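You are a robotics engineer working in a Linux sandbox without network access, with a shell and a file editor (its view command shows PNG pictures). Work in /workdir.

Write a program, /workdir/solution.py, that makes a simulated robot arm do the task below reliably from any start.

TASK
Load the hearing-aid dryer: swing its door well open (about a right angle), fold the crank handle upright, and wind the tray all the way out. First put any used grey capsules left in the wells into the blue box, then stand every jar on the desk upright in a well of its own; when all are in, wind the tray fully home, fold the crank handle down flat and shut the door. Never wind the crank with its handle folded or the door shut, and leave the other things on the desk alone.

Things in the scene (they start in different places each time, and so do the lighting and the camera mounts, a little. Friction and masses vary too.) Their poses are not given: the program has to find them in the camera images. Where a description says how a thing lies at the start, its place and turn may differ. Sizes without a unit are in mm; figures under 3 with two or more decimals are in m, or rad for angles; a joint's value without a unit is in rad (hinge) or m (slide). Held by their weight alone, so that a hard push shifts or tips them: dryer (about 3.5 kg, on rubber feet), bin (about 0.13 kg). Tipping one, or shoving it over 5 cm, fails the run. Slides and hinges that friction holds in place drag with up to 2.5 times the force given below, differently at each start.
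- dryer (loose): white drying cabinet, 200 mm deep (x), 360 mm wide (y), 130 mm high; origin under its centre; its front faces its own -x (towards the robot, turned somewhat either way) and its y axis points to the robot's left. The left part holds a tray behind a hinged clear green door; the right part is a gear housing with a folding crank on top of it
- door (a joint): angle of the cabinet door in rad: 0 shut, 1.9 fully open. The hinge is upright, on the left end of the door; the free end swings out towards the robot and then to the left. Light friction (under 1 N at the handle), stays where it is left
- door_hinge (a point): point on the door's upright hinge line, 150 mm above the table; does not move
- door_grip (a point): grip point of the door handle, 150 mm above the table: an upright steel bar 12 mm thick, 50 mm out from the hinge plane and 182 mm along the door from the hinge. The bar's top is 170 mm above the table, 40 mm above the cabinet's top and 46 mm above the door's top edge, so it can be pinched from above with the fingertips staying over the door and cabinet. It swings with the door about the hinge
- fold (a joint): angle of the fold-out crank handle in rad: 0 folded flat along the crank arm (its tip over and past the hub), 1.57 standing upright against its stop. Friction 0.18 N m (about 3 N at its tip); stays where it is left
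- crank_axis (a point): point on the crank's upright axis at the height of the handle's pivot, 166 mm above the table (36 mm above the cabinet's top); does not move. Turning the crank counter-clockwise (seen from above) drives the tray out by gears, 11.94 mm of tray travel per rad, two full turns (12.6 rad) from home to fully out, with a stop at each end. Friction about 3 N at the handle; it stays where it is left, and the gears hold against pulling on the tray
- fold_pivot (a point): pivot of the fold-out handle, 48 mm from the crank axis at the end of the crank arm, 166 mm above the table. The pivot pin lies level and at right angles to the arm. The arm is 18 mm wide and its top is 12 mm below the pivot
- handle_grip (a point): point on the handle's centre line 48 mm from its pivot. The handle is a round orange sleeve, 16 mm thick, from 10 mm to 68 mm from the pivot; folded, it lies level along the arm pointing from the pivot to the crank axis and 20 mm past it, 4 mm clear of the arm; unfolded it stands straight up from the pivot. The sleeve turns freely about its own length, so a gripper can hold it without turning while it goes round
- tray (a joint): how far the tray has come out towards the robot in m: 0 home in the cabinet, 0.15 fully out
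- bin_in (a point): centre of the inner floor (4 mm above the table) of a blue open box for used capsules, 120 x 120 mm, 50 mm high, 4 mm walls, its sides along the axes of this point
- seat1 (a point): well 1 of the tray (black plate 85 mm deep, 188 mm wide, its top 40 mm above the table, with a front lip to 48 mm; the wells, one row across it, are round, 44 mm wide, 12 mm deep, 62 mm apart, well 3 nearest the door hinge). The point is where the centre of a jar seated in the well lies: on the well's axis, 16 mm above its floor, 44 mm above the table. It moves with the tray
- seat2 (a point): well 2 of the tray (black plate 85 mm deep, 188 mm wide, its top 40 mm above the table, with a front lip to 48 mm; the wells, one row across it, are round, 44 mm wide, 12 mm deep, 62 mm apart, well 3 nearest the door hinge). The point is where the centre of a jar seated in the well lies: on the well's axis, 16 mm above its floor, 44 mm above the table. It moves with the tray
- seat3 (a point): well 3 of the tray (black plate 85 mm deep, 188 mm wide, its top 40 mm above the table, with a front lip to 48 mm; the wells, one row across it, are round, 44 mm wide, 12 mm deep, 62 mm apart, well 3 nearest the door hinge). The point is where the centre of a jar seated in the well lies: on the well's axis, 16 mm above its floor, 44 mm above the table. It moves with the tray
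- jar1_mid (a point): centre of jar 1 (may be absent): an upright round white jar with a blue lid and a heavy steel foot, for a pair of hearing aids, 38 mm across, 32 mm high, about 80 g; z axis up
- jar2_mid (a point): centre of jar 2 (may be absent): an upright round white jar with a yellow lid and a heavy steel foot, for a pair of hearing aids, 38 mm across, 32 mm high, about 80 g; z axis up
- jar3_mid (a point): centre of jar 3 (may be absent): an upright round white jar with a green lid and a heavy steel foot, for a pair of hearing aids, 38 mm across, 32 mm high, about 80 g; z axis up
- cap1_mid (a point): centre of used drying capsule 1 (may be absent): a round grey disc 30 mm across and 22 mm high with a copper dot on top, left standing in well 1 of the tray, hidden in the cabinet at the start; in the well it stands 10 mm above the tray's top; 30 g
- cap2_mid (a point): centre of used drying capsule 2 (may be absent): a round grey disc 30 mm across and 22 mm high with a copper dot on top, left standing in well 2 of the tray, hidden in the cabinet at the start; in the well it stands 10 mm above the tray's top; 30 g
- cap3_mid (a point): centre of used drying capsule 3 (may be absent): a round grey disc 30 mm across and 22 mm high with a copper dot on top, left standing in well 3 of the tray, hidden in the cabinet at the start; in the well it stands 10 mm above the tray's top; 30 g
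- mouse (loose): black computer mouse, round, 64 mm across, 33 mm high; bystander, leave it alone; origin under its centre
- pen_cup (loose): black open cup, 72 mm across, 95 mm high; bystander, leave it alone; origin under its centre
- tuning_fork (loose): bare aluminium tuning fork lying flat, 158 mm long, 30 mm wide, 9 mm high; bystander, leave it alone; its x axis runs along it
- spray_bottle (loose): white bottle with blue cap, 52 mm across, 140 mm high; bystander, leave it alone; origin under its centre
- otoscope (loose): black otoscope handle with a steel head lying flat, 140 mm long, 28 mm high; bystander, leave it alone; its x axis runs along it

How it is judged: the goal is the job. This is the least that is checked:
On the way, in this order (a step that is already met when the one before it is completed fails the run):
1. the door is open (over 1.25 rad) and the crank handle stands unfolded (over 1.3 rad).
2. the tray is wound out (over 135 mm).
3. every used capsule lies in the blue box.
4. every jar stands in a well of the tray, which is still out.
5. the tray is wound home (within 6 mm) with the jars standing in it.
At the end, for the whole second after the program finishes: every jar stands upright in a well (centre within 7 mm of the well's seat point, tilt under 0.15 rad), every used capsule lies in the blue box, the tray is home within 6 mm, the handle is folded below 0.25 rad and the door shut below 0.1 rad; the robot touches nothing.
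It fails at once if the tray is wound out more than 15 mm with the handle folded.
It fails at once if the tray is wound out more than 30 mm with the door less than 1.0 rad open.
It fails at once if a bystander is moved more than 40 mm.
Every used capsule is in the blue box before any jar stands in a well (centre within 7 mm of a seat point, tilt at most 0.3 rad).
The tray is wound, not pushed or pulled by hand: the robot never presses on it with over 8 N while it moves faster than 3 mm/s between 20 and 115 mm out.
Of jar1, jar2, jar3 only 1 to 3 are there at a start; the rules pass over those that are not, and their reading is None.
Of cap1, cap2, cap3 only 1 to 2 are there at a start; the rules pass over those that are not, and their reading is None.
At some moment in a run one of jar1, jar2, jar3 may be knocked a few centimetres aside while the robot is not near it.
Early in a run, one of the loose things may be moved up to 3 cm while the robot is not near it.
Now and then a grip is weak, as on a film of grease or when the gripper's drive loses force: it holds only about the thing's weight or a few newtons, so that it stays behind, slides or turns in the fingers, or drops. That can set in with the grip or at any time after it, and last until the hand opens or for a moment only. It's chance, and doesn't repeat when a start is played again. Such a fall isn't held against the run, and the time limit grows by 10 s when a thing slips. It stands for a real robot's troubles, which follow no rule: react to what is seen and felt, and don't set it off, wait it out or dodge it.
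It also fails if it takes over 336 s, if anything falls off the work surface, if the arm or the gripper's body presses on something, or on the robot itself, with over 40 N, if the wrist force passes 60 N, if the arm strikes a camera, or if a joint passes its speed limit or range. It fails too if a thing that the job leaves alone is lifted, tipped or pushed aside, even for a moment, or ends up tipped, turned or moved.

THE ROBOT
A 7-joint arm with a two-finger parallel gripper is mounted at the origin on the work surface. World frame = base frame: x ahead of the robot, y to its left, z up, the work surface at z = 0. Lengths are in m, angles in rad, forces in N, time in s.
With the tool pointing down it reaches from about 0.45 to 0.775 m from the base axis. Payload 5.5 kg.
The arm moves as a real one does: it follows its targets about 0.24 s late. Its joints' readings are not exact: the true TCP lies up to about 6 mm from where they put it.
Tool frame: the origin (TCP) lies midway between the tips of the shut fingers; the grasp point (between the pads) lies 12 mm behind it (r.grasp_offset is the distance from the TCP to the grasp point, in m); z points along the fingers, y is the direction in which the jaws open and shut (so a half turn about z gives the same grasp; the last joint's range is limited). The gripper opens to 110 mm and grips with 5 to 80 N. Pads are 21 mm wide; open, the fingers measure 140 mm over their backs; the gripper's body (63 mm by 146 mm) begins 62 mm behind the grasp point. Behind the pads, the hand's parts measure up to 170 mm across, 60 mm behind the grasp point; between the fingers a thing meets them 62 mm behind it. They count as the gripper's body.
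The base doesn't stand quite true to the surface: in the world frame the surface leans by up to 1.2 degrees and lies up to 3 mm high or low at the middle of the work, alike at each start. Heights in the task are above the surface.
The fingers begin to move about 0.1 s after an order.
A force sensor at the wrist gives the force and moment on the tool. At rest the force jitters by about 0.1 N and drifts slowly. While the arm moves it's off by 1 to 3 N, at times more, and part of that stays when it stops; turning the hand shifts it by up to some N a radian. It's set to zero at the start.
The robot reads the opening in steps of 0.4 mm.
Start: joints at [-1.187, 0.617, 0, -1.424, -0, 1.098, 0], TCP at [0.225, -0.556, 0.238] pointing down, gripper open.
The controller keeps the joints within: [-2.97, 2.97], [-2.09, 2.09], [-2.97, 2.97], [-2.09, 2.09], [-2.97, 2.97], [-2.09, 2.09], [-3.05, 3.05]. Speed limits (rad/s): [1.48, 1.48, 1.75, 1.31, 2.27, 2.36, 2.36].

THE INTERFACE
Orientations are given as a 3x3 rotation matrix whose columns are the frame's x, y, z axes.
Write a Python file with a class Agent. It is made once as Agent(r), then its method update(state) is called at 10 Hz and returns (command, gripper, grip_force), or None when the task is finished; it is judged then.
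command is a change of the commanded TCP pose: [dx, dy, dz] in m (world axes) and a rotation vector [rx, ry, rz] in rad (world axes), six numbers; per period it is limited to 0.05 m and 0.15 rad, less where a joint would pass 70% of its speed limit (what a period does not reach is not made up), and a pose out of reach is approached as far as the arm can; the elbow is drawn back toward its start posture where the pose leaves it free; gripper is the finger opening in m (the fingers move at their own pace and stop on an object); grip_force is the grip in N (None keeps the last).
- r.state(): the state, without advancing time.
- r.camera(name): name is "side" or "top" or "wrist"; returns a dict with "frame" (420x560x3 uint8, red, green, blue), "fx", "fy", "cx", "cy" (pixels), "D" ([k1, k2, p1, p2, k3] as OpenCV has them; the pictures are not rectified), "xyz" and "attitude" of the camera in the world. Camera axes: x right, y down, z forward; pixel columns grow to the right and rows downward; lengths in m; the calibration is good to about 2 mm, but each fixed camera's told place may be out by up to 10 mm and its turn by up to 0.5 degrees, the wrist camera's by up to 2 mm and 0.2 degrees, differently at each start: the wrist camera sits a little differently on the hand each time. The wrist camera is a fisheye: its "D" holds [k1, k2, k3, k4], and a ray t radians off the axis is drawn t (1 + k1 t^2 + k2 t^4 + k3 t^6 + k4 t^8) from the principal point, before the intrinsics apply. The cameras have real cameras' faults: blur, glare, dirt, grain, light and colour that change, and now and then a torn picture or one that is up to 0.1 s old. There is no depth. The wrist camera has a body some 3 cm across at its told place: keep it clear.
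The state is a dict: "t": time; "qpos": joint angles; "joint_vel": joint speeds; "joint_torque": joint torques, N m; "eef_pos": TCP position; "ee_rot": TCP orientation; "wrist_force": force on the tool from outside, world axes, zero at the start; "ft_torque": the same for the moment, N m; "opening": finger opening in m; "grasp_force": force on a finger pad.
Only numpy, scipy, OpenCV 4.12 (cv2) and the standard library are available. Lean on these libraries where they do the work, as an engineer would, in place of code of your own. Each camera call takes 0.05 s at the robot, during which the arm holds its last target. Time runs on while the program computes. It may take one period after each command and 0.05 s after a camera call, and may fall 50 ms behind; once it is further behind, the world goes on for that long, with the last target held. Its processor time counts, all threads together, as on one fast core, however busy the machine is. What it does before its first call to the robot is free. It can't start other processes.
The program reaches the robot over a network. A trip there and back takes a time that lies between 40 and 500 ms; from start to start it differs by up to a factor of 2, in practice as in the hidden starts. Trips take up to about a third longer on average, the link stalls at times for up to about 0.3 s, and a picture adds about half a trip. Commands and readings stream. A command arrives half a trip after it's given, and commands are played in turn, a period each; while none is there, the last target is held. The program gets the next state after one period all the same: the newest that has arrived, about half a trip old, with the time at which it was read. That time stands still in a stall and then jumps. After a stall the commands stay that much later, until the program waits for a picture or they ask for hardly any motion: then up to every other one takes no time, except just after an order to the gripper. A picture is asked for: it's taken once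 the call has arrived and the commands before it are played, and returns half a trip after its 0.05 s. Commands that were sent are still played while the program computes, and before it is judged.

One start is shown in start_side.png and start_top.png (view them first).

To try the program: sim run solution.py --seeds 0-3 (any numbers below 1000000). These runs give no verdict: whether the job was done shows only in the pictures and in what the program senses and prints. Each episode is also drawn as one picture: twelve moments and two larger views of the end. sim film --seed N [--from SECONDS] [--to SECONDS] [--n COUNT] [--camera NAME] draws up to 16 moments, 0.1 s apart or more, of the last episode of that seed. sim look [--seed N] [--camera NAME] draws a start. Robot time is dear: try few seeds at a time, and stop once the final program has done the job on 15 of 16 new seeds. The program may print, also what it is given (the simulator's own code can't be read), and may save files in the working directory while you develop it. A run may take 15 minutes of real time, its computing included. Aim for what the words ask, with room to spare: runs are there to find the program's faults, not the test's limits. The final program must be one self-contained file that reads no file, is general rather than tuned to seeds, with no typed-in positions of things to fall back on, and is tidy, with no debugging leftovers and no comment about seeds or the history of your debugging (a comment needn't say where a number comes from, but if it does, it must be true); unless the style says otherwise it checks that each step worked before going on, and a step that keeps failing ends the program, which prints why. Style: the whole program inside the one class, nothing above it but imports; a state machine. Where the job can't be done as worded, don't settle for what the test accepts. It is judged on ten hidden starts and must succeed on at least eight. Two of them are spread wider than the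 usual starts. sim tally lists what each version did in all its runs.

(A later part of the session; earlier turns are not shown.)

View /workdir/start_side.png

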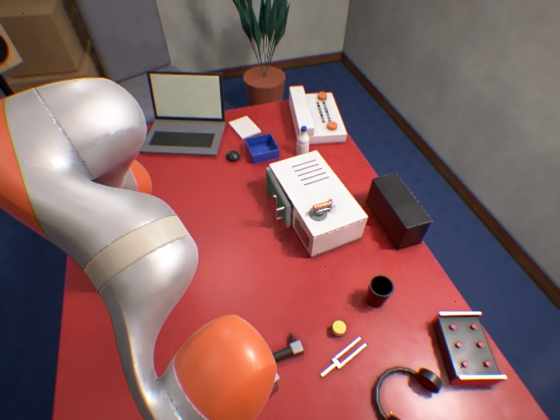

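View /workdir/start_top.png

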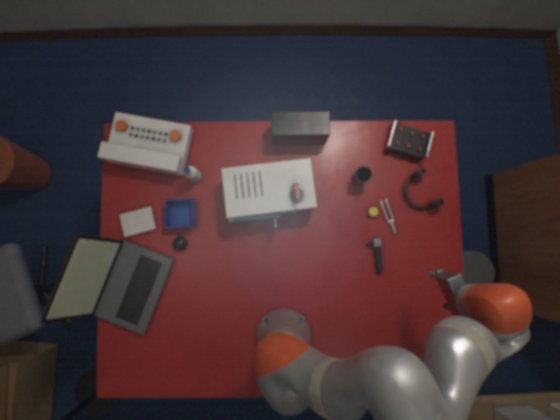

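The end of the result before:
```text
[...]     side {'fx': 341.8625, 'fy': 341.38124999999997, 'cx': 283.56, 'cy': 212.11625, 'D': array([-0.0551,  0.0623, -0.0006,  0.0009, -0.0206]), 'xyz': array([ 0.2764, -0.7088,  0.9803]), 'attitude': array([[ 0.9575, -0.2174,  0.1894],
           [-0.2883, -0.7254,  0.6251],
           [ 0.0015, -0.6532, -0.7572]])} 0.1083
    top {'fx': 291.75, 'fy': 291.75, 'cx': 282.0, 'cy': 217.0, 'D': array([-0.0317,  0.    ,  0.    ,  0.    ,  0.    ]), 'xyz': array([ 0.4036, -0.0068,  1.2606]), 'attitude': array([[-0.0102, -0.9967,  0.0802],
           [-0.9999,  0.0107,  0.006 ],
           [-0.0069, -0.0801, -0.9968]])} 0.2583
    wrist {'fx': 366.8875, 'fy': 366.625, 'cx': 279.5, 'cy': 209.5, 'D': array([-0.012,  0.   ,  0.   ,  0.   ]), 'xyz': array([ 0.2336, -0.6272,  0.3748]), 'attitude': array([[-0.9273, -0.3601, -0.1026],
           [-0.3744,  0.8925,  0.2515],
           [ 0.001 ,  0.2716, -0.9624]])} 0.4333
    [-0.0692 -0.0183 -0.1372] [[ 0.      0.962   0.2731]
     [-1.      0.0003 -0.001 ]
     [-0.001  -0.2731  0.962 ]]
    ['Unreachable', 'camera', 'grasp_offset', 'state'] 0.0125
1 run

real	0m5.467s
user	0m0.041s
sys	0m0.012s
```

```bash
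cd /workdir; cat > probe1.py <<'E'
import numpy as np, pickle, time, os
from scipy.spatial.transform import Rotation as Rot
class Agent:
    def __init__(s,r):
        s.r=r; s.g=None; s.shots=[]; s.log=[]; s.grip=0.11; s.force=20
    def down(s,psi,tilt=0):
        c,n=np.cos(psi),np.sin(psi)
        return np.array([[-c,-n,0],[-n,c,0],[0,0,-1.]])@Rot.from_rotvec([0,tilt,0]).as_matrix()
    def step(s,p,R):
        d=np.r_[p-s.p,Rot.from_matrix(R@s.R.T).as_rotvec()]; s.p,s.R=np.array(p),R
        yield d
    def move(s,p,R,v=0.25,w=0.8):
        p0,R0=s.p,s.R; p=np.array(p); rv=Rot.from_matrix(R@R0.T).as_rotvec()
        n=int(max(np.linalg.norm(p-p0)/v,np.linalg.norm(rv)/w)*15)+3
        for i in range(1,n+1):
            u=i/n; u=u*u*(3-2*u)
            yield from s.step(p0+u*(p-p0),Rot.from_rotvec(rv*u).as_matrix()@R0)
    def wait(s,n):
        for i in range(n): yield np.zeros(6)
    def shot(s,n):
        c=s.r.camera(n); c['name']=n; c['st']=s.r.state(); s.shots.append(c)
        if n=='wrist':
            st=c['st'];R=st['ee_rot']
            print(round(st['t'],1),'err',(st['eef_pos']-s.p)*1e3,Rot.from_matrix(R@s.R.T).as_rotvec(),'cam',R.T@(c['xyz']-st['eef_pos']),Rot.from_matrix(R.T@c['attitude']).as_rotvec(),st['qpos'])
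    def main(s):
        s.shot('top'); s.shot('side')
        yield from s.move(s.p+[0,0,.1],s.R)
        for p,psi,t in [((.48,-.28,.25),-.5,0),((.6,-.1,.36),0,0),((.62,.05,.42),0,0),((.62,-.08,.24),0,0),((.55,.1,.24),0,0),((.5,.05,.26),0,-.5),((.52,.05,.28),1.57,0),((.5,.05,.26),2.8,0),((.55,-.02,.28),-1.57,0),((.55,.33,.26),0,0)]:
            if psi==-1.57: yield from s.move(p,s.down(.6))
            yield from s.move(p,s.down(psi,t)); yield from s.wait(8); s.shot('wrist')
    def update(s,st):
        np.set_printoptions(precision=4,suppress=True,linewidth=200)
        s.st=st
        if s.g is None: s.p=st['eef_pos'].copy(); s.R=st['ee_rot'].copy(); s.g=s.main()
        s.log.append((dict(st),s.p,s.R))
        try: return next(s.g),s.grip,s.force
        except StopIteration:
            pickle.dump((s.shots,s.log),open('/workdir/data/p1_%d.pkl'%len(os.listdir('/workdir/data')),'wb')); return None
E
time sim run probe1.py --seeds 2; ls data; python3 -c "
import cv2,numpy as np,pickle
sh,_=pickle.load(open('data/p1_0.pkl','rb'))
ims=[c['frame'][...,::-1] for c in sh]
cv2.imwrite('m.png',np.vstack([np.hstack(ims[i*3:i*3+3]) for i in range(4)]))"
```

View /workdir/m.png

```text
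seed 2: ran (40.57 s)
  peaks (forces smoothed over 0.04 s; joint_speed as a share of its limit): {'wrist_N': 1.17, 'joint_speed': 0.49}
  printed:
    4.9 err [-0.0041 -0.0049  0.0021] [-0. -0. -0.] cam [-0.0692 -0.0183 -0.1372] [-0.2164  0.2179 -1.5596] [-0.6162  0.5133  0.1225 -1.5634 -0.0685  1.0691  0.0237]
    7.6 err [-0.0131 -0.0223 -0.0215] [-0.     -0.     -0.0001] cam [-0.0692 -0.0183 -0.1372] [-0.2164  0.2179 -1.5596] [-0.2533  0.5427  0.1428 -1.2248 -0.0749  1.3791 -0.1165]
    9.8 err [-0.0111 -0.0278 -0.017 ] [ 0.  0. -0.] cam [-0.0692 -0.0183 -0.1372] [-0.2164  0.2179 -1.5597] [ 0.0308  0.5587  0.0892 -1.0456 -0.0473  1.5391  0.108 ]
    12.4 err [-0.0096  0.013   0.0204] [-0.  0. -0.] cam [-0.0692 -0.0182 -0.1372] [-0.2164  0.2179 -1.5597] [-0.1392  0.6706  0.0175 -1.3269 -0.012   1.1442 -0.1205]
    14.8 err [ 0.006  -0.0271 -0.0022] [ 0. -0. -0.] cam [-0.0692 -0.0183 -0.1372] [-0.2164  0.2179 -1.5597] [ 0.1582  0.5294  0.0302 -1.5624 -0.0176  1.0501  0.193 ]
    17.1 err [10.7818  1.497   4.3849] [-0.001   0.0089 -0.0006] cam [-0.0692 -0.0182 -0.1372] [-0.2164  0.218  -1.5597] [ 0.1838  0.1812 -0.0519 -2.0933 -0.1482  0.384   0.2592]
    21.5 err [10.784   1.4952  4.3838] [-0.0088 -0.0011 -0.0001] cam [-0.0692 -0.0183 -0.1372] [-0.2163  0.2179 -1.5596] [-0.0061  0.4287  0.1436 -1.5972 -0.076   1.1206 -1.4122]
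    25.1 err [10.7854  1.4977  4.3833] [-0.0019 -0.0087 -0.0001] cam [-0.0692 -0.0183 -0.1372] [-0.2164  0.2179 -1.5596] [-0.0267  0.4051  0.1658 -1.6901 -0.0787  1.0443 -2.6349]
    34.9 err [10.7759  1.4913  4.3769] [0.0088 0.0012 0.    ] cam [-0.0692 -0.0183 -0.1372] [-0.2163  0.2179 -1.5597] [ 0.1039  0.4932 -0.1995 -1.505   0.1122  1.1558  1.4521]
    39.2 err [10.7733  1.4771  4.3849] [-0.0011  0.0088 -0.0001] cam [-0.0692 -0.0183 -0.1372] [-0.2164  0.2179 -1.5596] [ 0.4587  0.7178  0.1301 -1.1855 -0.0861  1.2517  0.5848]
seed 2 drawn, picture: /workdir/pics/film_2_2.png
1 run
p1_0.pkl

real	0m52.270s
user	0m0.022s
sys	0m0.022s
```

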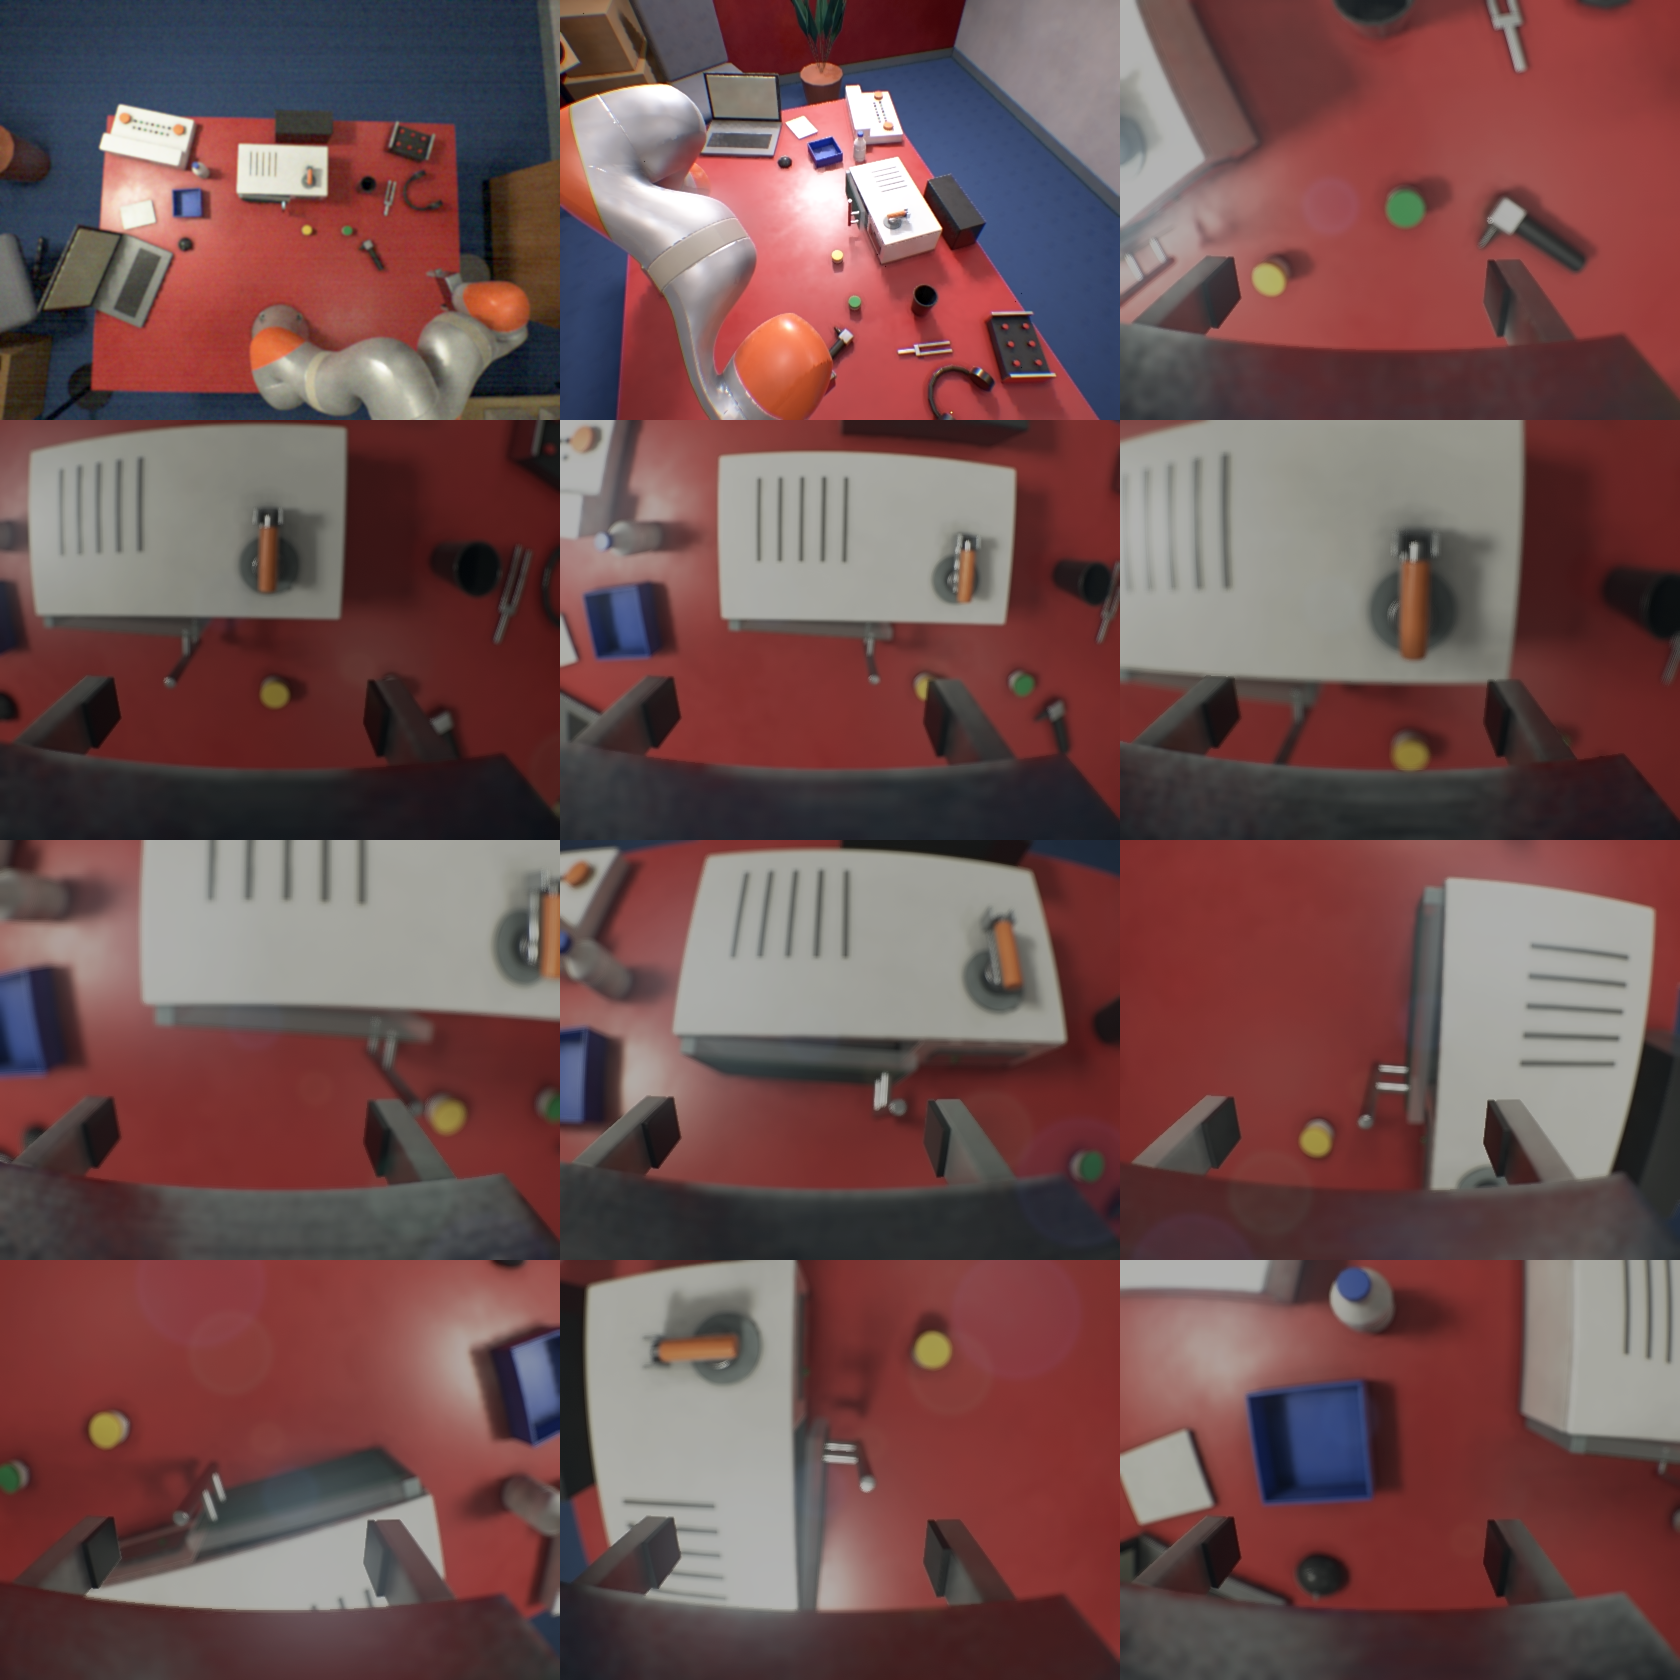

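```bash
cd /workdir; cat > vis.py <<'E'
import numpy as np, cv2, pickle
from scipy.spatial.transform import Rotation as Rot
from scipy.optimize import least_squares
np.set_printoptions(precision=4,suppress=True,linewidth=200)
def K(c): return np.array([[c['fx'],0,c['cx']],[0,c['fy'],c['cy']],[0,0,1.]])
def proj(c,P):
    P=np.asarray(P,float); Q=((P.reshape(-1,3)-c['xyz'])@c['attitude']).reshape(-1,1,3)
    f=cv2.fisheye.projectPoints if len(c['D'])==4 else cv2.projectPoints
    return f(Q,np.zeros(3),np.zeros(3),K(c),np.array(c['D'],float))[0].reshape(P.shape[:-1]+(2,))
def ray(c,uv):
    uv=np.array(uv,float).reshape(-1,1,2)
    f=cv2.fisheye.undistortPoints if len(c['D'])==4 else cv2.undistortPoints
    n=f(uv,K(c),np.array(c['D'],float)).reshape(-1,2)
    return np.c_[n,np.ones(len(n))]@c['attitude'].T
def back(c,uv,z):
    d=ray(c,uv); return c['xyz']+d*((z-c['xyz'][2])/d[:,2:])
def samp(im,uv): return cv2.remap(im,uv[...,0].astype('f4'),uv[...,1].astype('f4'),cv2.INTER_CUBIC)
def seg(a,b,n):
    a,b=np.array(a,float),np.array(b,float); t=np.linspace(.04,.96,n)[:,None]
    return np.c_[a+t*(b-a),np.tile((b-a)/np.linalg.norm(b-a),(n,1))]
C=[(-.1,-.18,0),(.1,-.18,0),(.1,.18,0),(-.1,.18,0)]
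TOP=np.vstack([seg(C[i],C[(i+1)%4],40) for i in range(4)])
def Rm(x): return Rot.from_euler('zyx',x[3:6]).as_matrix()
def tf(x,P): return P@Rm(x).T+x[:3]
def ok(c,uv):
    m=(uv[:,0]>8)&(uv[:,0]<552)&(uv[:,1]>8)&(uv[:,1]<412)
    if len(c['D'])==4: m&=(uv[:,1]<248)|((uv[:,1]<335)&(uv[:,0]>130)&(uv[:,0]<355))
    return m
def match(c,x,E,w):
    uv=proj(c,tf(x,E[:,:3])); t=proj(c,tf(x,E[:,:3]+1e-3*E[:,3:]))-uv; t/=np.linalg.norm(t,axis=1)[:,None]; n=np.c_[-t[:,1],t[:,0]]
    s=np.arange(-w,w+.01,.25)
    im=cv2.GaussianBlur(c['frame'].astype('f4'),(0,0),1)
    pr=samp(im,uv[:,None]+s[None,:,None]*n[:,None]); g=np.linalg.norm(pr[:,4:]-pr[:,:-4],axis=2); k=g.argmax(1)
    m=ok(c,uv)&(k>0)&(k<g.shape[1]-1)
    return E[m,:3],(uv+s[k+2][:,None]*n)[m],n[m]
def fit(cs,x,free,E=TOP,ws=(14,8,4,3)):
    x=np.array(x,float)
    for w in ws:
        M=[match(c,x,E,w) for c in cs]
        def res(v):
            y=x.copy(); y[free]=v
            return np.concatenate([((proj(c,tf(y,P))-q)*n).sum(1) for c,(P,q,n) in zip(cs,M)])
        r=least_squares(res,x[free],loss='cauchy',f_scale=max(.5,w/6),x_scale=.01); x[free]=r.x
    return x,np.median(abs(r.fun)),len(r.fun)
def ortho(c,x,z,xr,yr,res=.0005):
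    X,Y=np.meshgrid(np.arange(xr[1],xr[0],-res),np.arange(yr[1],yr[0],-res),indexing='ij')
    return samp(c['frame'],proj(c,tf(x,np.stack([X,Y,0*X+z-.13],-1))))
E
cat > a1.py <<'E'
from vis import *
sh,_=pickle.load(open('data/p1_0.pkl','rb'))
P=back(sh[4],[(160,37),(456,50),(445,204),(162,198)],.13);print(P)
x0=np.r_[P.mean(0),0,0,0]
for i in [0,1,3,4,5,6,7,8,10]:
    print(i,fit([sh[i]],x0,[0,1,2,3],ws=(14,8,4,3) if i>1 else (5,3,2)),fit([sh[i]],x0,[0,1,2,3,4,5],ws=(14,8,4,3) if i>1 else (5,3,2)))
print(fit([sh[i] for i in (3,4,5,6,7)],x0,[0,1,2,3,4,5]))
print(fit([sh[i] for i in (3,4,5,6,7,8,9,10)],x0,[0,1,2,3,4,5]))
E
python3 a1.py
```

View /workdir/pics/film_2_2.png

```text
[[ 0.7814  0.1733  0.13  ]
 [ 0.7743 -0.1883  0.13  ]
 [ 0.5753 -0.1836  0.13  ]
 [ 0.5829  0.1774  0.13  ]]
0 (array([ 0.688 ,  0.0051,  0.1492, -0.0112,  0.    ,  0.    ]), np.float64(0.21333040959634444), 160) (array([ 0.6881,  0.0052,  0.1472, -0.0134, -0.0375, -0.0074]), np.float64(0.024242495687764383), 160)
1 (array([ 0.6851,  0.0022,  0.1444, -0.0094,  0.    ,  0.    ]), np.float64(0.2061092367836389), 160) (array([ 0.6873,  0.0059,  0.1395, -0.009 , -0.0121,  0.0073]), np.float64(0.07060408267032536), 160)
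3 (array([ 0.68  , -0.0034,  0.1306, -0.0194,  0.    ,  0.    ]), np.float64(0.21219588871551354), 139) (array([ 0.6798, -0.0038,  0.1298, -0.0211, -0.002 ,  0.0078]), np.float64(0.2166106542618576), 140)
4 (array([ 0.6795, -0.0037,  0.1328, -0.021 ,  0.    ,  0.    ]), np.float64(0.03528089295202054), 160) (array([ 0.6793, -0.0037,  0.1328, -0.021 , -0.006 , -0.0001]), np.float64(0.033807566835930634), 160)
5 (array([ 0.6803, -0.0032,  0.129 , -0.0208,  0.    ,  0.    ]), np.float64(0.2623524408855595), 66) (array([ 0.7715,  0.0358,  0.3205, -0.1334,  0.1467,  0.2944]), np.float64(0.21786085609496086), 26)
6 (array([ 0.5616,  0.3157, -0.6748, -0.0104,  0.    ,  0.    ]), np.float64(0.37299440993426186), 143) (array([ 0.4922,  0.1226, -0.4494, -0.1816, -1.4284, -0.1234]), np.float64(0.10557869604041267), 84)
7 (array([ 0.6796, -0.002 ,  0.1317, -0.0224,  0.    ,  0.    ]), np.float64(0.40265174273199833), 160) (array([ 0.68  , -0.0019,  0.1312, -0.0217, -0.0155, -0.0027]), np.float64(0.232072733254244), 160)
8 (array([ 0.6811, -0.0049,  0.1351, -0.0176,  0.    ,  0.    ]), np.float64(0.2487515620191335), 89) (array([ 0.6818, -0.0038,  0.1315, -0.0225, -0.0344, -0.013 ]), np.float64(0.1967343241722319), 90)
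10 (array([ 0.6806, -0.0001,  0.132 , -0.0175,  0.    ,  0.    ]), np.float64(0.20103068562191526), 78) (array([ 0.681 , -0.0012,  0.1301, -0.0154, -0.0179,  0.0101]), np.float64(0.12464478906134353), 80)
(array([ 0.6797, -0.0032,  0.131 , -0.0198, -0.0124,  0.0044]), np.float64(0.48158132458323244), 582)
(array([ 0.68  , -0.0033,  0.1312, -0.019 , -0.0128,  0.0046]), np.float64(0.5717932348214708), 731)
```

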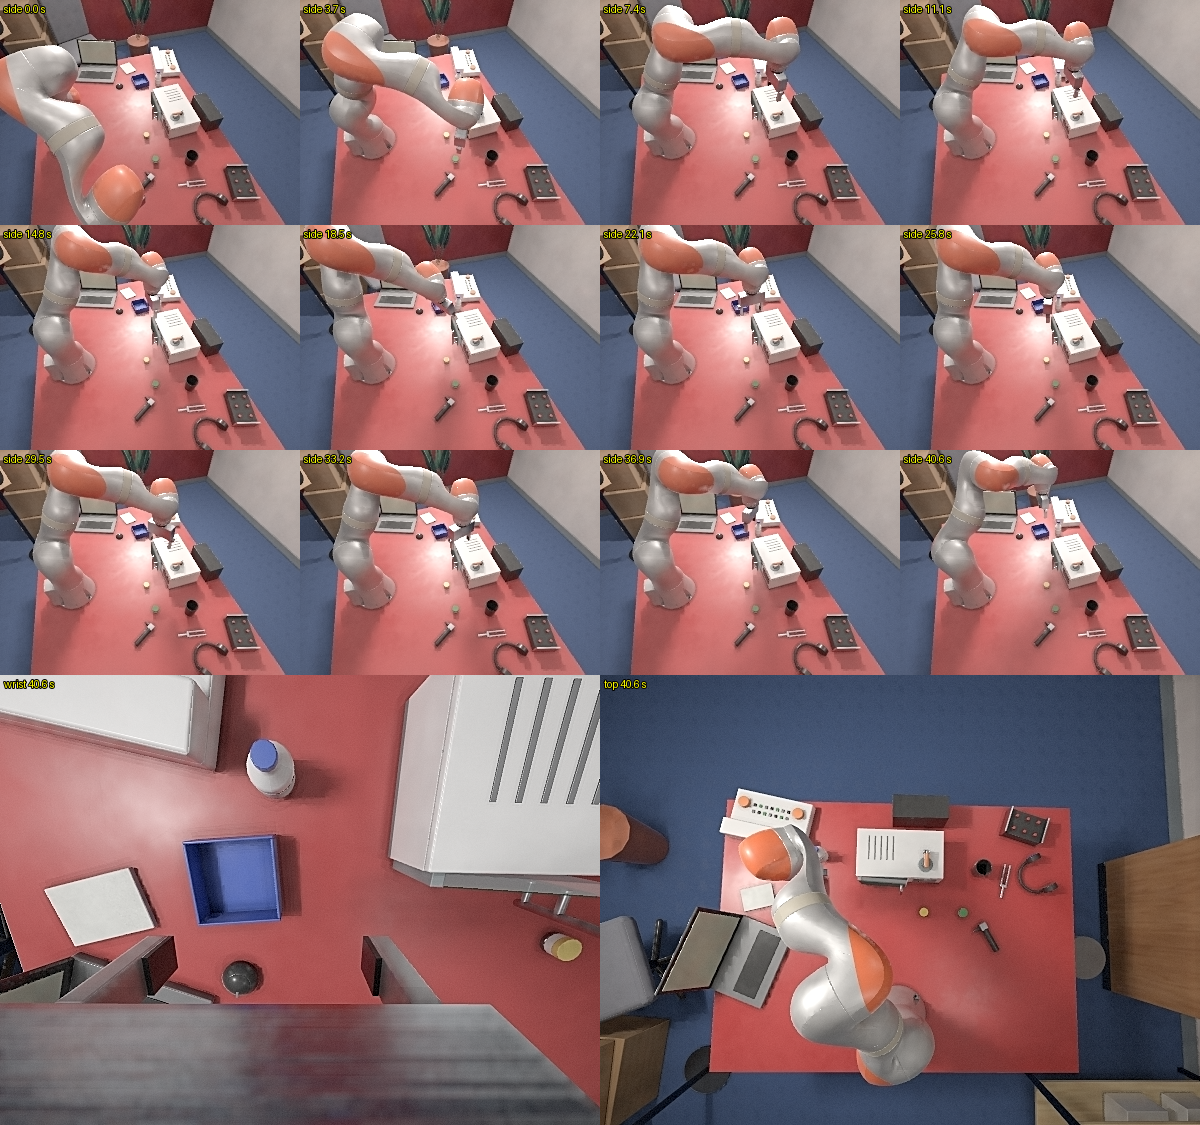

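```bash
cd /workdir; cat >> vis.py <<'E'
def grid(im,xr,yr,res,step=.02):
    im=np.ascontiguousarray(im[...,::-1])
    im=np.clip(im.astype(float)*1.5,0,255).astype('u1')
    for x in np.arange(np.ceil(xr[0]/step)*step,xr[1],step):
        r=int(round((xr[1]-x)/res)); im[min(r,im.shape[0]-1),::4]=(255,255,0); cv2.putText(im,'%d'%round(x*1e3),(0,r),0,.35,(0,255,255))
    for y in np.arange(np.ceil(yr[0]/step)*step,yr[1],step):
        r=int(round((yr[1]-y)/res)); im[::4,min(r,im.shape[1]-1)]=(255,255,0); cv2.putText(im,'%d'%round(y*1e3),(r,10),0,.35,(0,255,255))
    return im
E
cat > a2.py <<'E'
from vis import *
sh,_=pickle.load(open('data/p1_0.pkl','rb'))
x0=np.array([0.6797, -0.0032,  0.131 , -0.0198, -0.0124,  0.0044])
X={i:fit([sh[i]],x0,[0,1,3],ws=(5,3,3))[0] for i in (3,4,5,6,7,8,10)}
def o(i,z,xr,yr,res=.0003): return grid(ortho(sh[i],X[i],z,xr,yr,res),xr,yr,res)[:500,:500]
r1=[o(5,.166,(-.1,.051),(-.19,-.039)),o(10,.166,(-.1,.051),(-.19,-.039)),o(3,.132,(-.1,.051),(-.19,-.039))]
r2=[o(4,.13,(-.05,.101),(0,.151)),o(8,.124,(-.2,-.049),(.05,.201)),o(6,.124,(-.2,-.049),(.05,.201))]
r3=[o(8,.17,(-.2,-.049),(-.08,.071)),o(7,.17,(-.2,-.049),(-.08,.071)),o(8,.124,(-.2,-.049),(-.08,.071))]
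cv2.imwrite('m.png',np.vstack([np.hstack(r) for r in (r1,r2,r3)]))
E
python3 a2.py; sim film --seed 2 --from 11 --to 35 --n 12 --camera wrist
```

View /workdir/m.png

```text
picture: /workdir/pics/part_0_2.png
```

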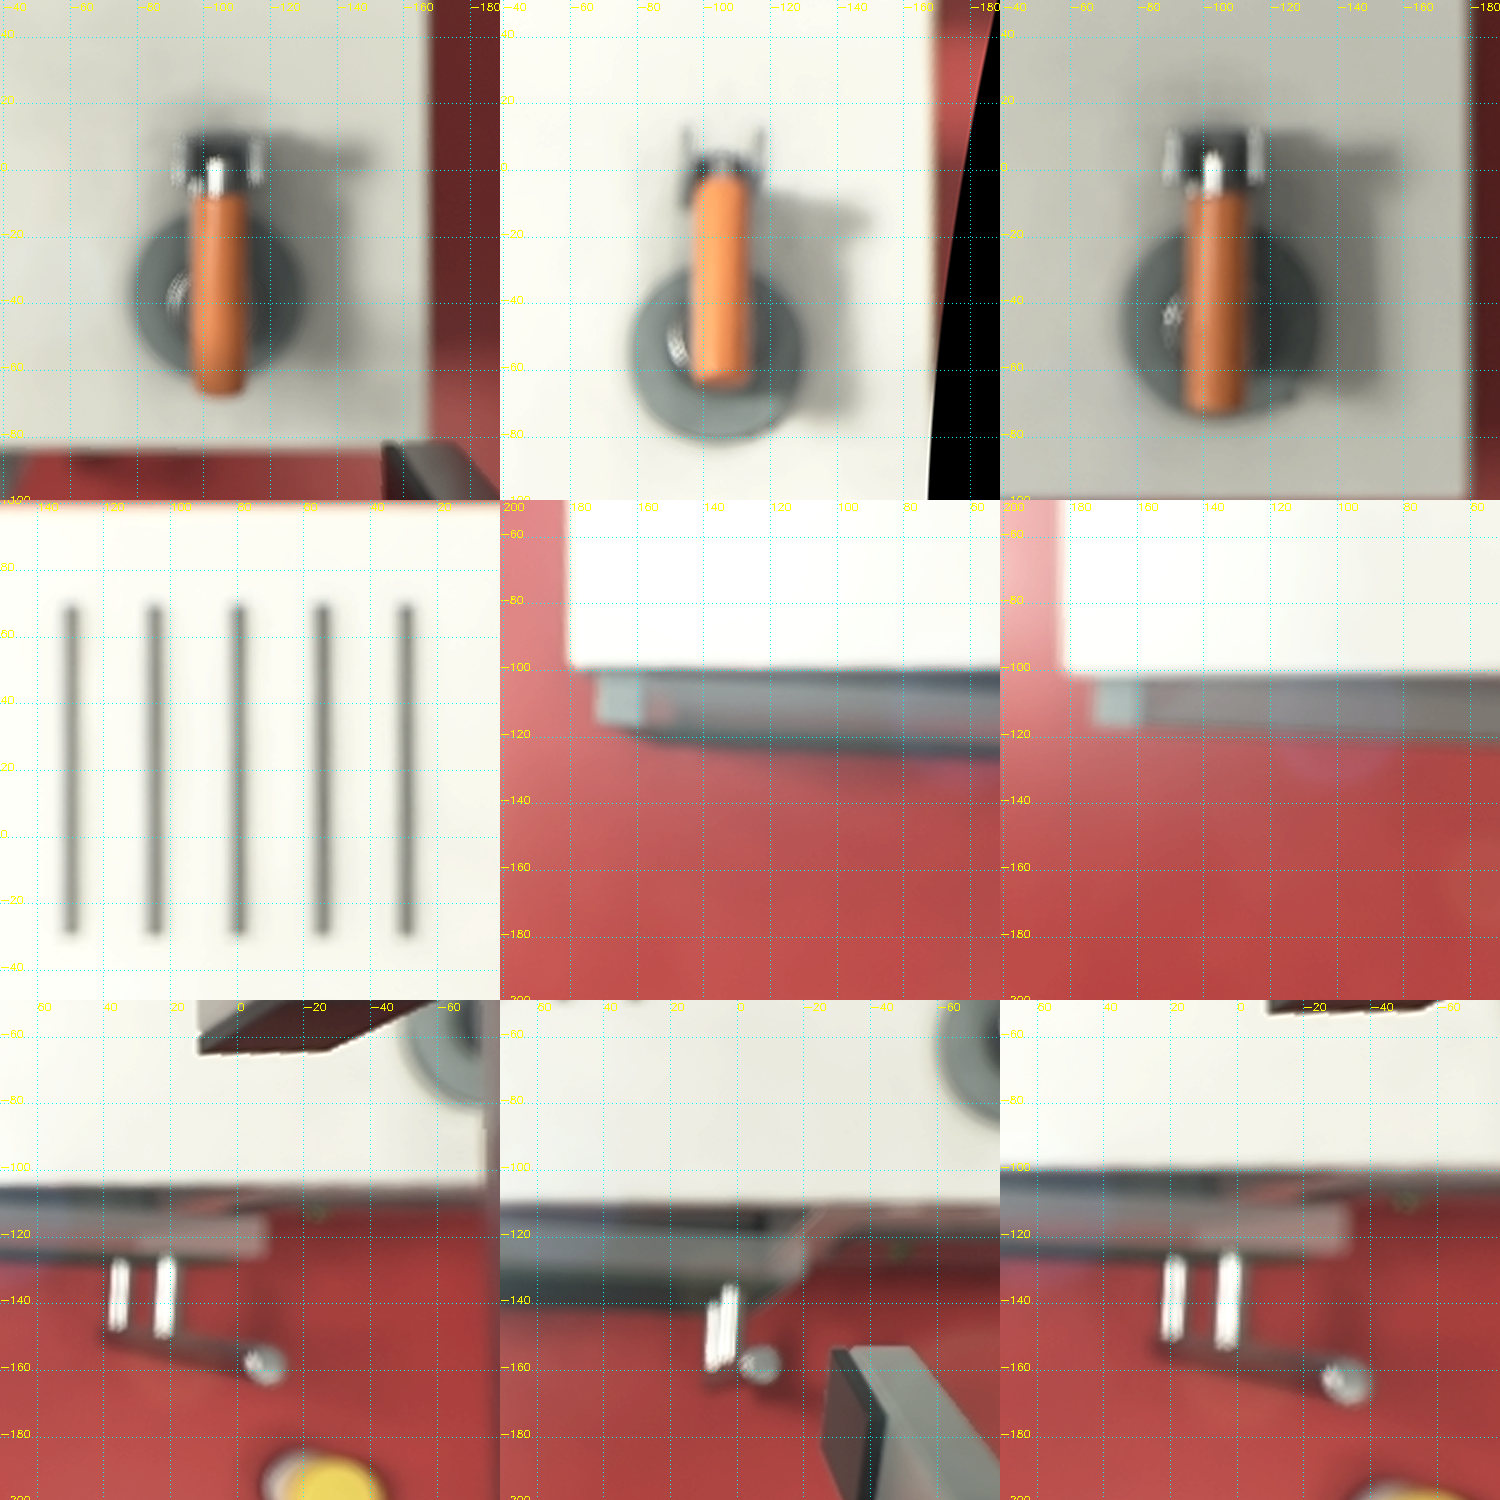

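```bash
cd /workdir; sim film --seed 2 --from 17 --to 21.4 --n 2 --camera wrist;  sim film --seed 2 --from 25 --to 34.8 --n 2 --camera wrist; ls -t pics | head -3; python3 -c "
import cv2,numpy as np,glob
for f in glob.glob('pics/part*'): print(f,cv2.imread(f).shape)"
```

View /workdir/pics/part_0_2.png

```text
picture: /workdir/pics/part_1_2.png
picture: /workdir/pics/part_2_2.png
part_2_2.png
part_1_2.png
part_0_2.png
pics/part_2_2.png (450, 1200, 3)
pics/part_1_2.png (450, 1200, 3)
pics/part_0_2.png (675, 1200, 3)
```

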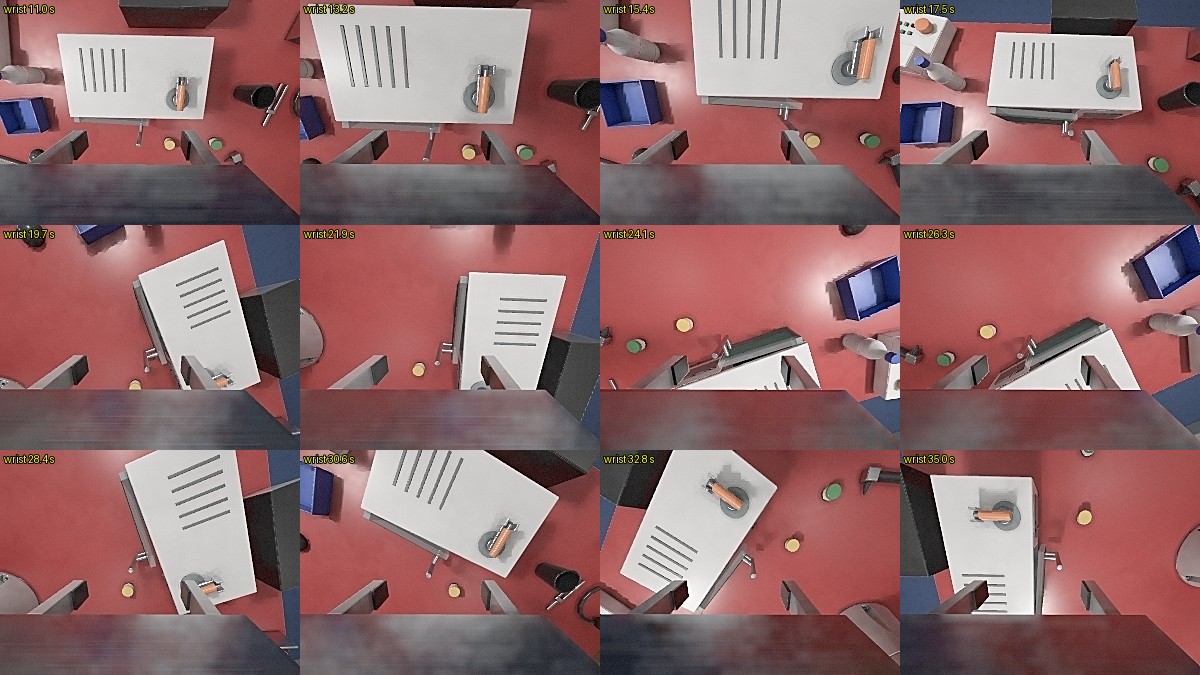

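View /workdir/pics/part_1_2.png

```bash
cd /workdir; cat > a3.py <<'E'
from vis import *
sh,log=pickle.load(open('data/p1_0.pkl','rb'))
# FK check
def fk(q,d=(.36,.42,.4,.284)):
    T=np.eye(4)
    def r(a,v): 
        M=np.eye(4); M[:3,:3]=Rot.from_euler(a,v).as_matrix(); return M
    def t(z):
        M=np.eye(4); M[2,3]=z; return M
    return t(d[0])@r('z',q[0])@r('y',q[1])@t(d[1])@r('z',q[2])@r('y',-q[3])@t(d[2])@r('z',q[4])@r('y',q[5])@r('z',q[6])@t(d[3])
r=least_squares(lambda d:np.concatenate([fk(l[0]['qpos'],d)[:3,3]-l[0]['eef_pos'] for l in log[::5]]),[.36,.42,.4,.284]);print(r.x,abs(r.fun).max())
for l in log[:400:6]: print(round(l[0]['t'],2),l[0]['eef_pos'],l[1],l[0]['wrist_force'],l[0]['ft_torque'])
E
python3 a3.py
```

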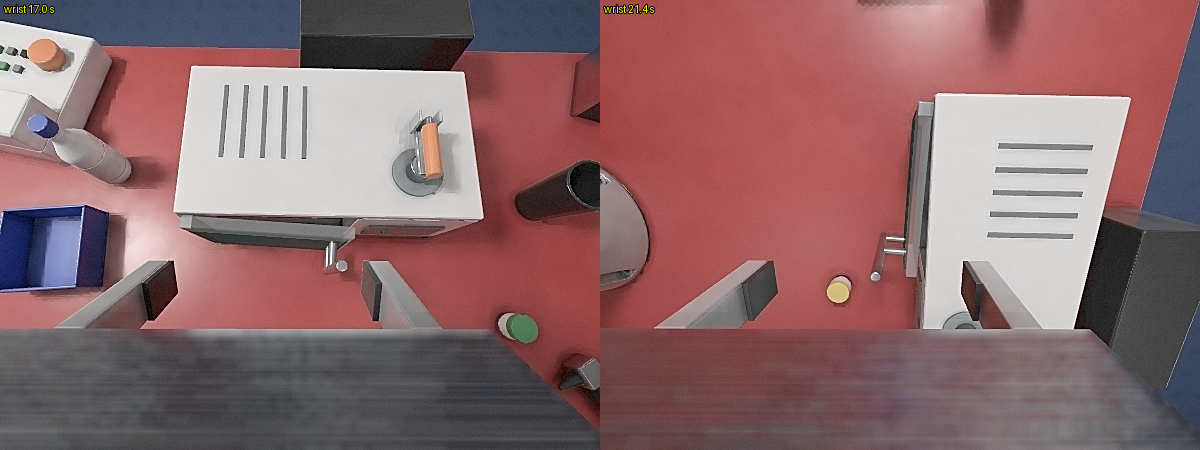

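```text
[0.36   0.42   0.4    0.2835] 3.664291092775329e-13
0.0 [ 0.2247 -0.5564  0.2375] [ 0.2247 -0.5564  0.2375] [0. 0. 0.] [ 0.0011  0.0059 -0.0032]
1.0 [ 0.2248 -0.5567  0.2721] [ 0.2247 -0.5564  0.3219] [ 0.0015  0.1815 -0.0817] [ 0.0051 -0.0014  0.004 ]
1.6 [ 0.2271 -0.554   0.3338] [ 0.241  -0.5388  0.3319] [-0.3057 -0.2693  0.3679] [-0.0213  0.0298 -0.008 ]
2.19 [ 0.2686 -0.5096  0.3225] [ 0.3089 -0.4652  0.3086] [-0.4578  0.2917  0.295 ] [-0.0306  0.0195  0.0041]
2.77 [ 0.3455 -0.4272  0.2963] [ 0.3957 -0.3712  0.2789] [ 0.1153  0.9111 -0.7209] [ 0.0005  0.0043 -0.0034]
3.4 [ 0.4302 -0.3352  0.2673] [ 0.4637 -0.2976  0.2556] [0.3887 0.6535 0.0685] [ 0.0035 -0.0088 -0.0015]
3.99 [ 0.4755 -0.285   0.2516] [ 0.48 -0.28  0.25] [ 0.7515  1.1174 -0.1868] [ 0.0115 -0.0207  0.0102]
4.6 [ 0.4799 -0.2801  0.25  ] [ 0.48 -0.28  0.25] [0.4784 0.6282 0.3616] [-0.0189 -0.0063  0.0181]
5.54 [ 0.4908 -0.2642  0.2597] [ 0.5143 -0.2286  0.2814] [-1.0344 -0.1591  0.073 ] [-0.0529  0.0137  0.0091]
6.13 [ 0.543  -0.1874  0.3068] [ 0.575  -0.1376  0.3371] [-0.1249  0.3417 -0.1961] [-0.0121  0.0026 -0.0028]
6.73 [ 0.5919 -0.113   0.3522] [ 0.6  -0.1   0.36] [ 1.1232  1.5298 -0.1081] [ 0.0142 -0.0299  0.0019]
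7.32 [ 0.5998 -0.1002  0.3598] [ 0.6  -0.1   0.36] [-0.6686  0.824   0.0322] [-0.0079  0.0003 -0.0008]
8.13 [ 0.6018 -0.0871  0.3652] [ 0.6075 -0.0436  0.3826] [-0.3103  0.0578 -0.1295] [-0.0625 -0.0072  0.0134]
8.75 [0.6149 0.0062 0.4026] [0.6196 0.047  0.4188] [ 0.6571  1.12   -0.6266] [ 0.0031 -0.0089 -0.0015]
9.34 [0.6199 0.0487 0.4195] [0.62 0.05 0.42] [0.0421 1.0688 0.1319] [-0.0019 -0.0129 -0.0151]
10.16 [0.62   0.0489 0.4185] [0.62   0.038  0.4034] [-0.191   1.3046  0.4326] [ 0.0005 -0.0037  0.0053]
10.75 [0.6207 0.011  0.3659] [ 0.62   -0.0271  0.3132] [0.2631 1.3036 0.2616] [-0.0015 -0.0103 -0.0024]
11.34 [ 0.6207 -0.0545  0.2752] [ 0.62   -0.0785  0.242 ] [-0.394   0.7004 -0.8112] [-0.0364 -0.0002  0.0038]
11.95 [ 0.62   -0.0793  0.2409] [ 0.62 -0.08  0.24] [0.0361 0.7803 0.3682] [-0.0244 -0.009  -0.0098]
12.75 [ 0.6192 -0.0781  0.24  ] [ 0.6117 -0.0587  0.24  ] [0.417  0.4112 0.1009] [-0.0595 -0.0387  0.0058]
13.34 [ 0.5941 -0.0112  0.2401] [0.5704 0.0475 0.24  ] [ 0.1657  0.6911 -0.7416] [-0.022  -0.0088  0.0066]
13.95 [0.5567 0.0842 0.24  ] [0.55 0.1  0.24] [-0.5215  1.8524  0.188 ] [ 0.0427  0.0142 -0.0094]
14.55 [0.5501 0.0997 0.24  ] [0.55 0.1  0.24] [-0.1171  0.9448 -0.1498] [-0.0102 -0.0182  0.0053]
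15.35 [0.5454 0.0951 0.2418] [0.5312 0.0812 0.2475] [0.4074 1.4009 0.329 ] [ 0.0044  0.0261 -0.0056]
15.94 [0.5166 0.0648 0.2534] [0.501  0.051  0.2596] [0.3221 1.136  0.4874] [-0.0024  0.5079 -0.0048]
16.55 [0.5106 0.0518 0.2639] [0.5  0.05 0.26] [-0.1412  0.7445  0.3008] [-0.011   0.682  -0.0061]
17.38 [0.5108 0.0515 0.2644] [0.5005 0.05   0.2605] [-0.5714  0.9887  0.178 ] [0.0093 0.6972 0.0049]
17.98 [0.5123 0.0513 0.2658] [0.5037 0.05   0.2637] [-0.8848  1.0706  0.3769] [-0.0445  0.6458  0.0091]
18.57 [0.5164 0.0513 0.2697] [0.5086 0.05   0.2686] [-0.5307  1.664  -0.6077] [-0.1247  0.5085  0.0007]
19.17 [0.5216 0.0517 0.2749] [0.514 0.05  0.274] [-0.9382  1.426   0.2713] [-0.1639  0.3004 -0.0022]
19.77 [0.526  0.0517 0.2795] [0.5183 0.05   0.2783] [-0.9536  1.1114  0.1627] [-0.1266  0.1513 -0.0077]
20.38 [0.5297 0.0516 0.2833] [0.52 0.05 0.28] [-1.1115  1.0466 -0.4173] [-0.0316  0.0127 -0.002 ]
20.98 [0.5308 0.0515 0.2843] [0.52 0.05 0.28] [-1.4271  1.0239 -0.0842] [ 0.0012 -0.0091 -0.0029]
21.87 [0.5306 0.0515 0.2842] [0.5187 0.05   0.2787] [-1.2277  0.4947 -0.0989] [-0.0007 -0.0209 -0.0176]
22.48 [0.5273 0.0515 0.2809] [0.5134 0.05   0.2734] [-1.6892  0.7561  0.0835] [-0.0058 -0.0319 -0.021 ]
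23.07 [0.5211 0.0515 0.2747] [0.5066 0.05   0.2666] [-1.9635  0.6667 -0.2269] [-0.0122 -0.0195 -0.0219]
23.68 [0.5147 0.0515 0.2683] [0.5013 0.05   0.2613] [-1.5467  0.34    0.3071] [-0.0052 -0.0072 -0.0206]
24.24 [0.5112 0.0515 0.2648] [0.5  0.05 0.26] [-1.5152  0.0408  0.1936] [-0.0255 -0.0127 -0.0421]
24.87 [0.5108 0.0515 0.2644] [0.5  0.05 0.26] [-1.6214 -0.3855  0.158 ] [ 0.0045 -0.     -0.0297]
25.67 [0.5112 0.0508 0.2646] [0.5025 0.0465 0.261 ] [-1.6398 -0.1818  0.1632] [ 0.0169 -0.007  -0.0207]
26.26 [0.5152 0.0453 0.2661] [0.5091 0.0372 0.2637] [-2.2831 -0.1117 -0.1933] [ 0.0073 -0.0296 -0.014 ]
26.86 [0.5223 0.0354 0.269 ] [0.5183 0.0244 0.2673] [-1.9572  0.1286 -0.2567] [ 0.0065 -0.0074 -0.0213]
27.47 [0.5317 0.0221 0.2727] [0.5284 0.0102 0.2714] [-1.6905  0.5841 -0.4648] [ 0.0149 -0.0211 -0.0161]
28.06 [0.5417 0.0082 0.2767] [ 0.538  -0.0032  0.2752] [-1.5363  0.527  -0.2086] [-0.0132 -0.0244 -0.0153]
28.67 [ 0.551  -0.0048  0.2805] [ 0.5456 -0.0139  0.2783] [-0.4407  0.7729 -0.1295] [ 0.0016 -0.0127 -0.0007]
29.27 [ 0.5579 -0.0144  0.2832] [ 0.5497 -0.0196  0.2799] [-0.856   0.9011 -0.3604] [-0.0089 -0.0235  0.0057]
29.88 [ 0.5606 -0.0183  0.2843] [ 0.55 -0.02  0.28] [-0.9872  0.8223  0.03  ] [ 0.0009 -0.032   0.0017]
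30.46 [ 0.5608 -0.0185  0.2844] [ 0.55 -0.02  0.28] [-0.814   1.046  -0.3092] [-0.0097 -0.0203  0.0053]
31.06 [ 0.5608 -0.0185  0.2844] [ 0.55 -0.02  0.28] [-0.0378  1.1815 -0.0926] [-0.0247 -0.0115  0.0029]
31.68 [ 0.5608 -0.0185  0.2844] [ 0.55 -0.02  0.28] [-0.0745  0.6054  0.4491] [-0.0083 -0.0198  0.0051]
32.27 [ 0.5608 -0.0185  0.2844] [ 0.55 -0.02  0.28] [0.2566 0.5897 0.2346] [-0.0102 -0.0153 -0.0027]
32.88 [ 0.5608 -0.0185  0.2844] [ 0.55 -0.02  0.28] [-0.4328  0.0714 -0.1486] [-0.0095 -0.0129  0.0067]
33.48 [ 0.5608 -0.0185  0.2844] [ 0.55 -0.02  0.28] [-0.2291 -0.2661  0.2459] [-0.0113 -0.0032  0.0043]
34.06 [ 0.5608 -0.0185  0.2844] [ 0.55 -0.02  0.28] [ 0.2069 -0.3672  0.0954] [-0.003  -0.0127  0.0015]
35.02 [ 0.5608 -0.0185  0.2844] [ 0.55   -0.019   0.2799] [-0.2392 -0.419  -0.367 ] [-0.0204  0.0027  0.0058]
35.62 [ 0.5608 -0.0041  0.2835] [0.55   0.0229 0.2775] [ 0.0163 -0.2671 -0.2535] [-0.0491 -0.0177 -0.0022]
36.21 [0.5611 0.0571 0.28  ] [0.55   0.1064 0.2728] [ 0.5677 -0.0279 -0.2716] [-0.0246 -0.0116 -0.0075]
36.82 [0.5614 0.15   0.2747] [0.55   0.2036 0.2672] [0.8364 0.684  0.1105] [-0.0106 -0.0279 -0.0066]
37.42 [0.5613 0.2449 0.2694] [0.55   0.2871 0.2625] [-0.5839  1.2567 -0.1259] [-0.0203 -0.0266  0.0108]
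38.02 [0.5609 0.3072 0.2658] [0.55   0.329  0.2601] [0.0159 0.2689 0.2474] [-0.0019 -0.0385  0.0066]
38.62 [0.5608 0.3304 0.2644] [0.55 0.33 0.26] [ 0.0473  0.9902 -0.1094] [-0.0071 -0.0197 -0.0036]
```

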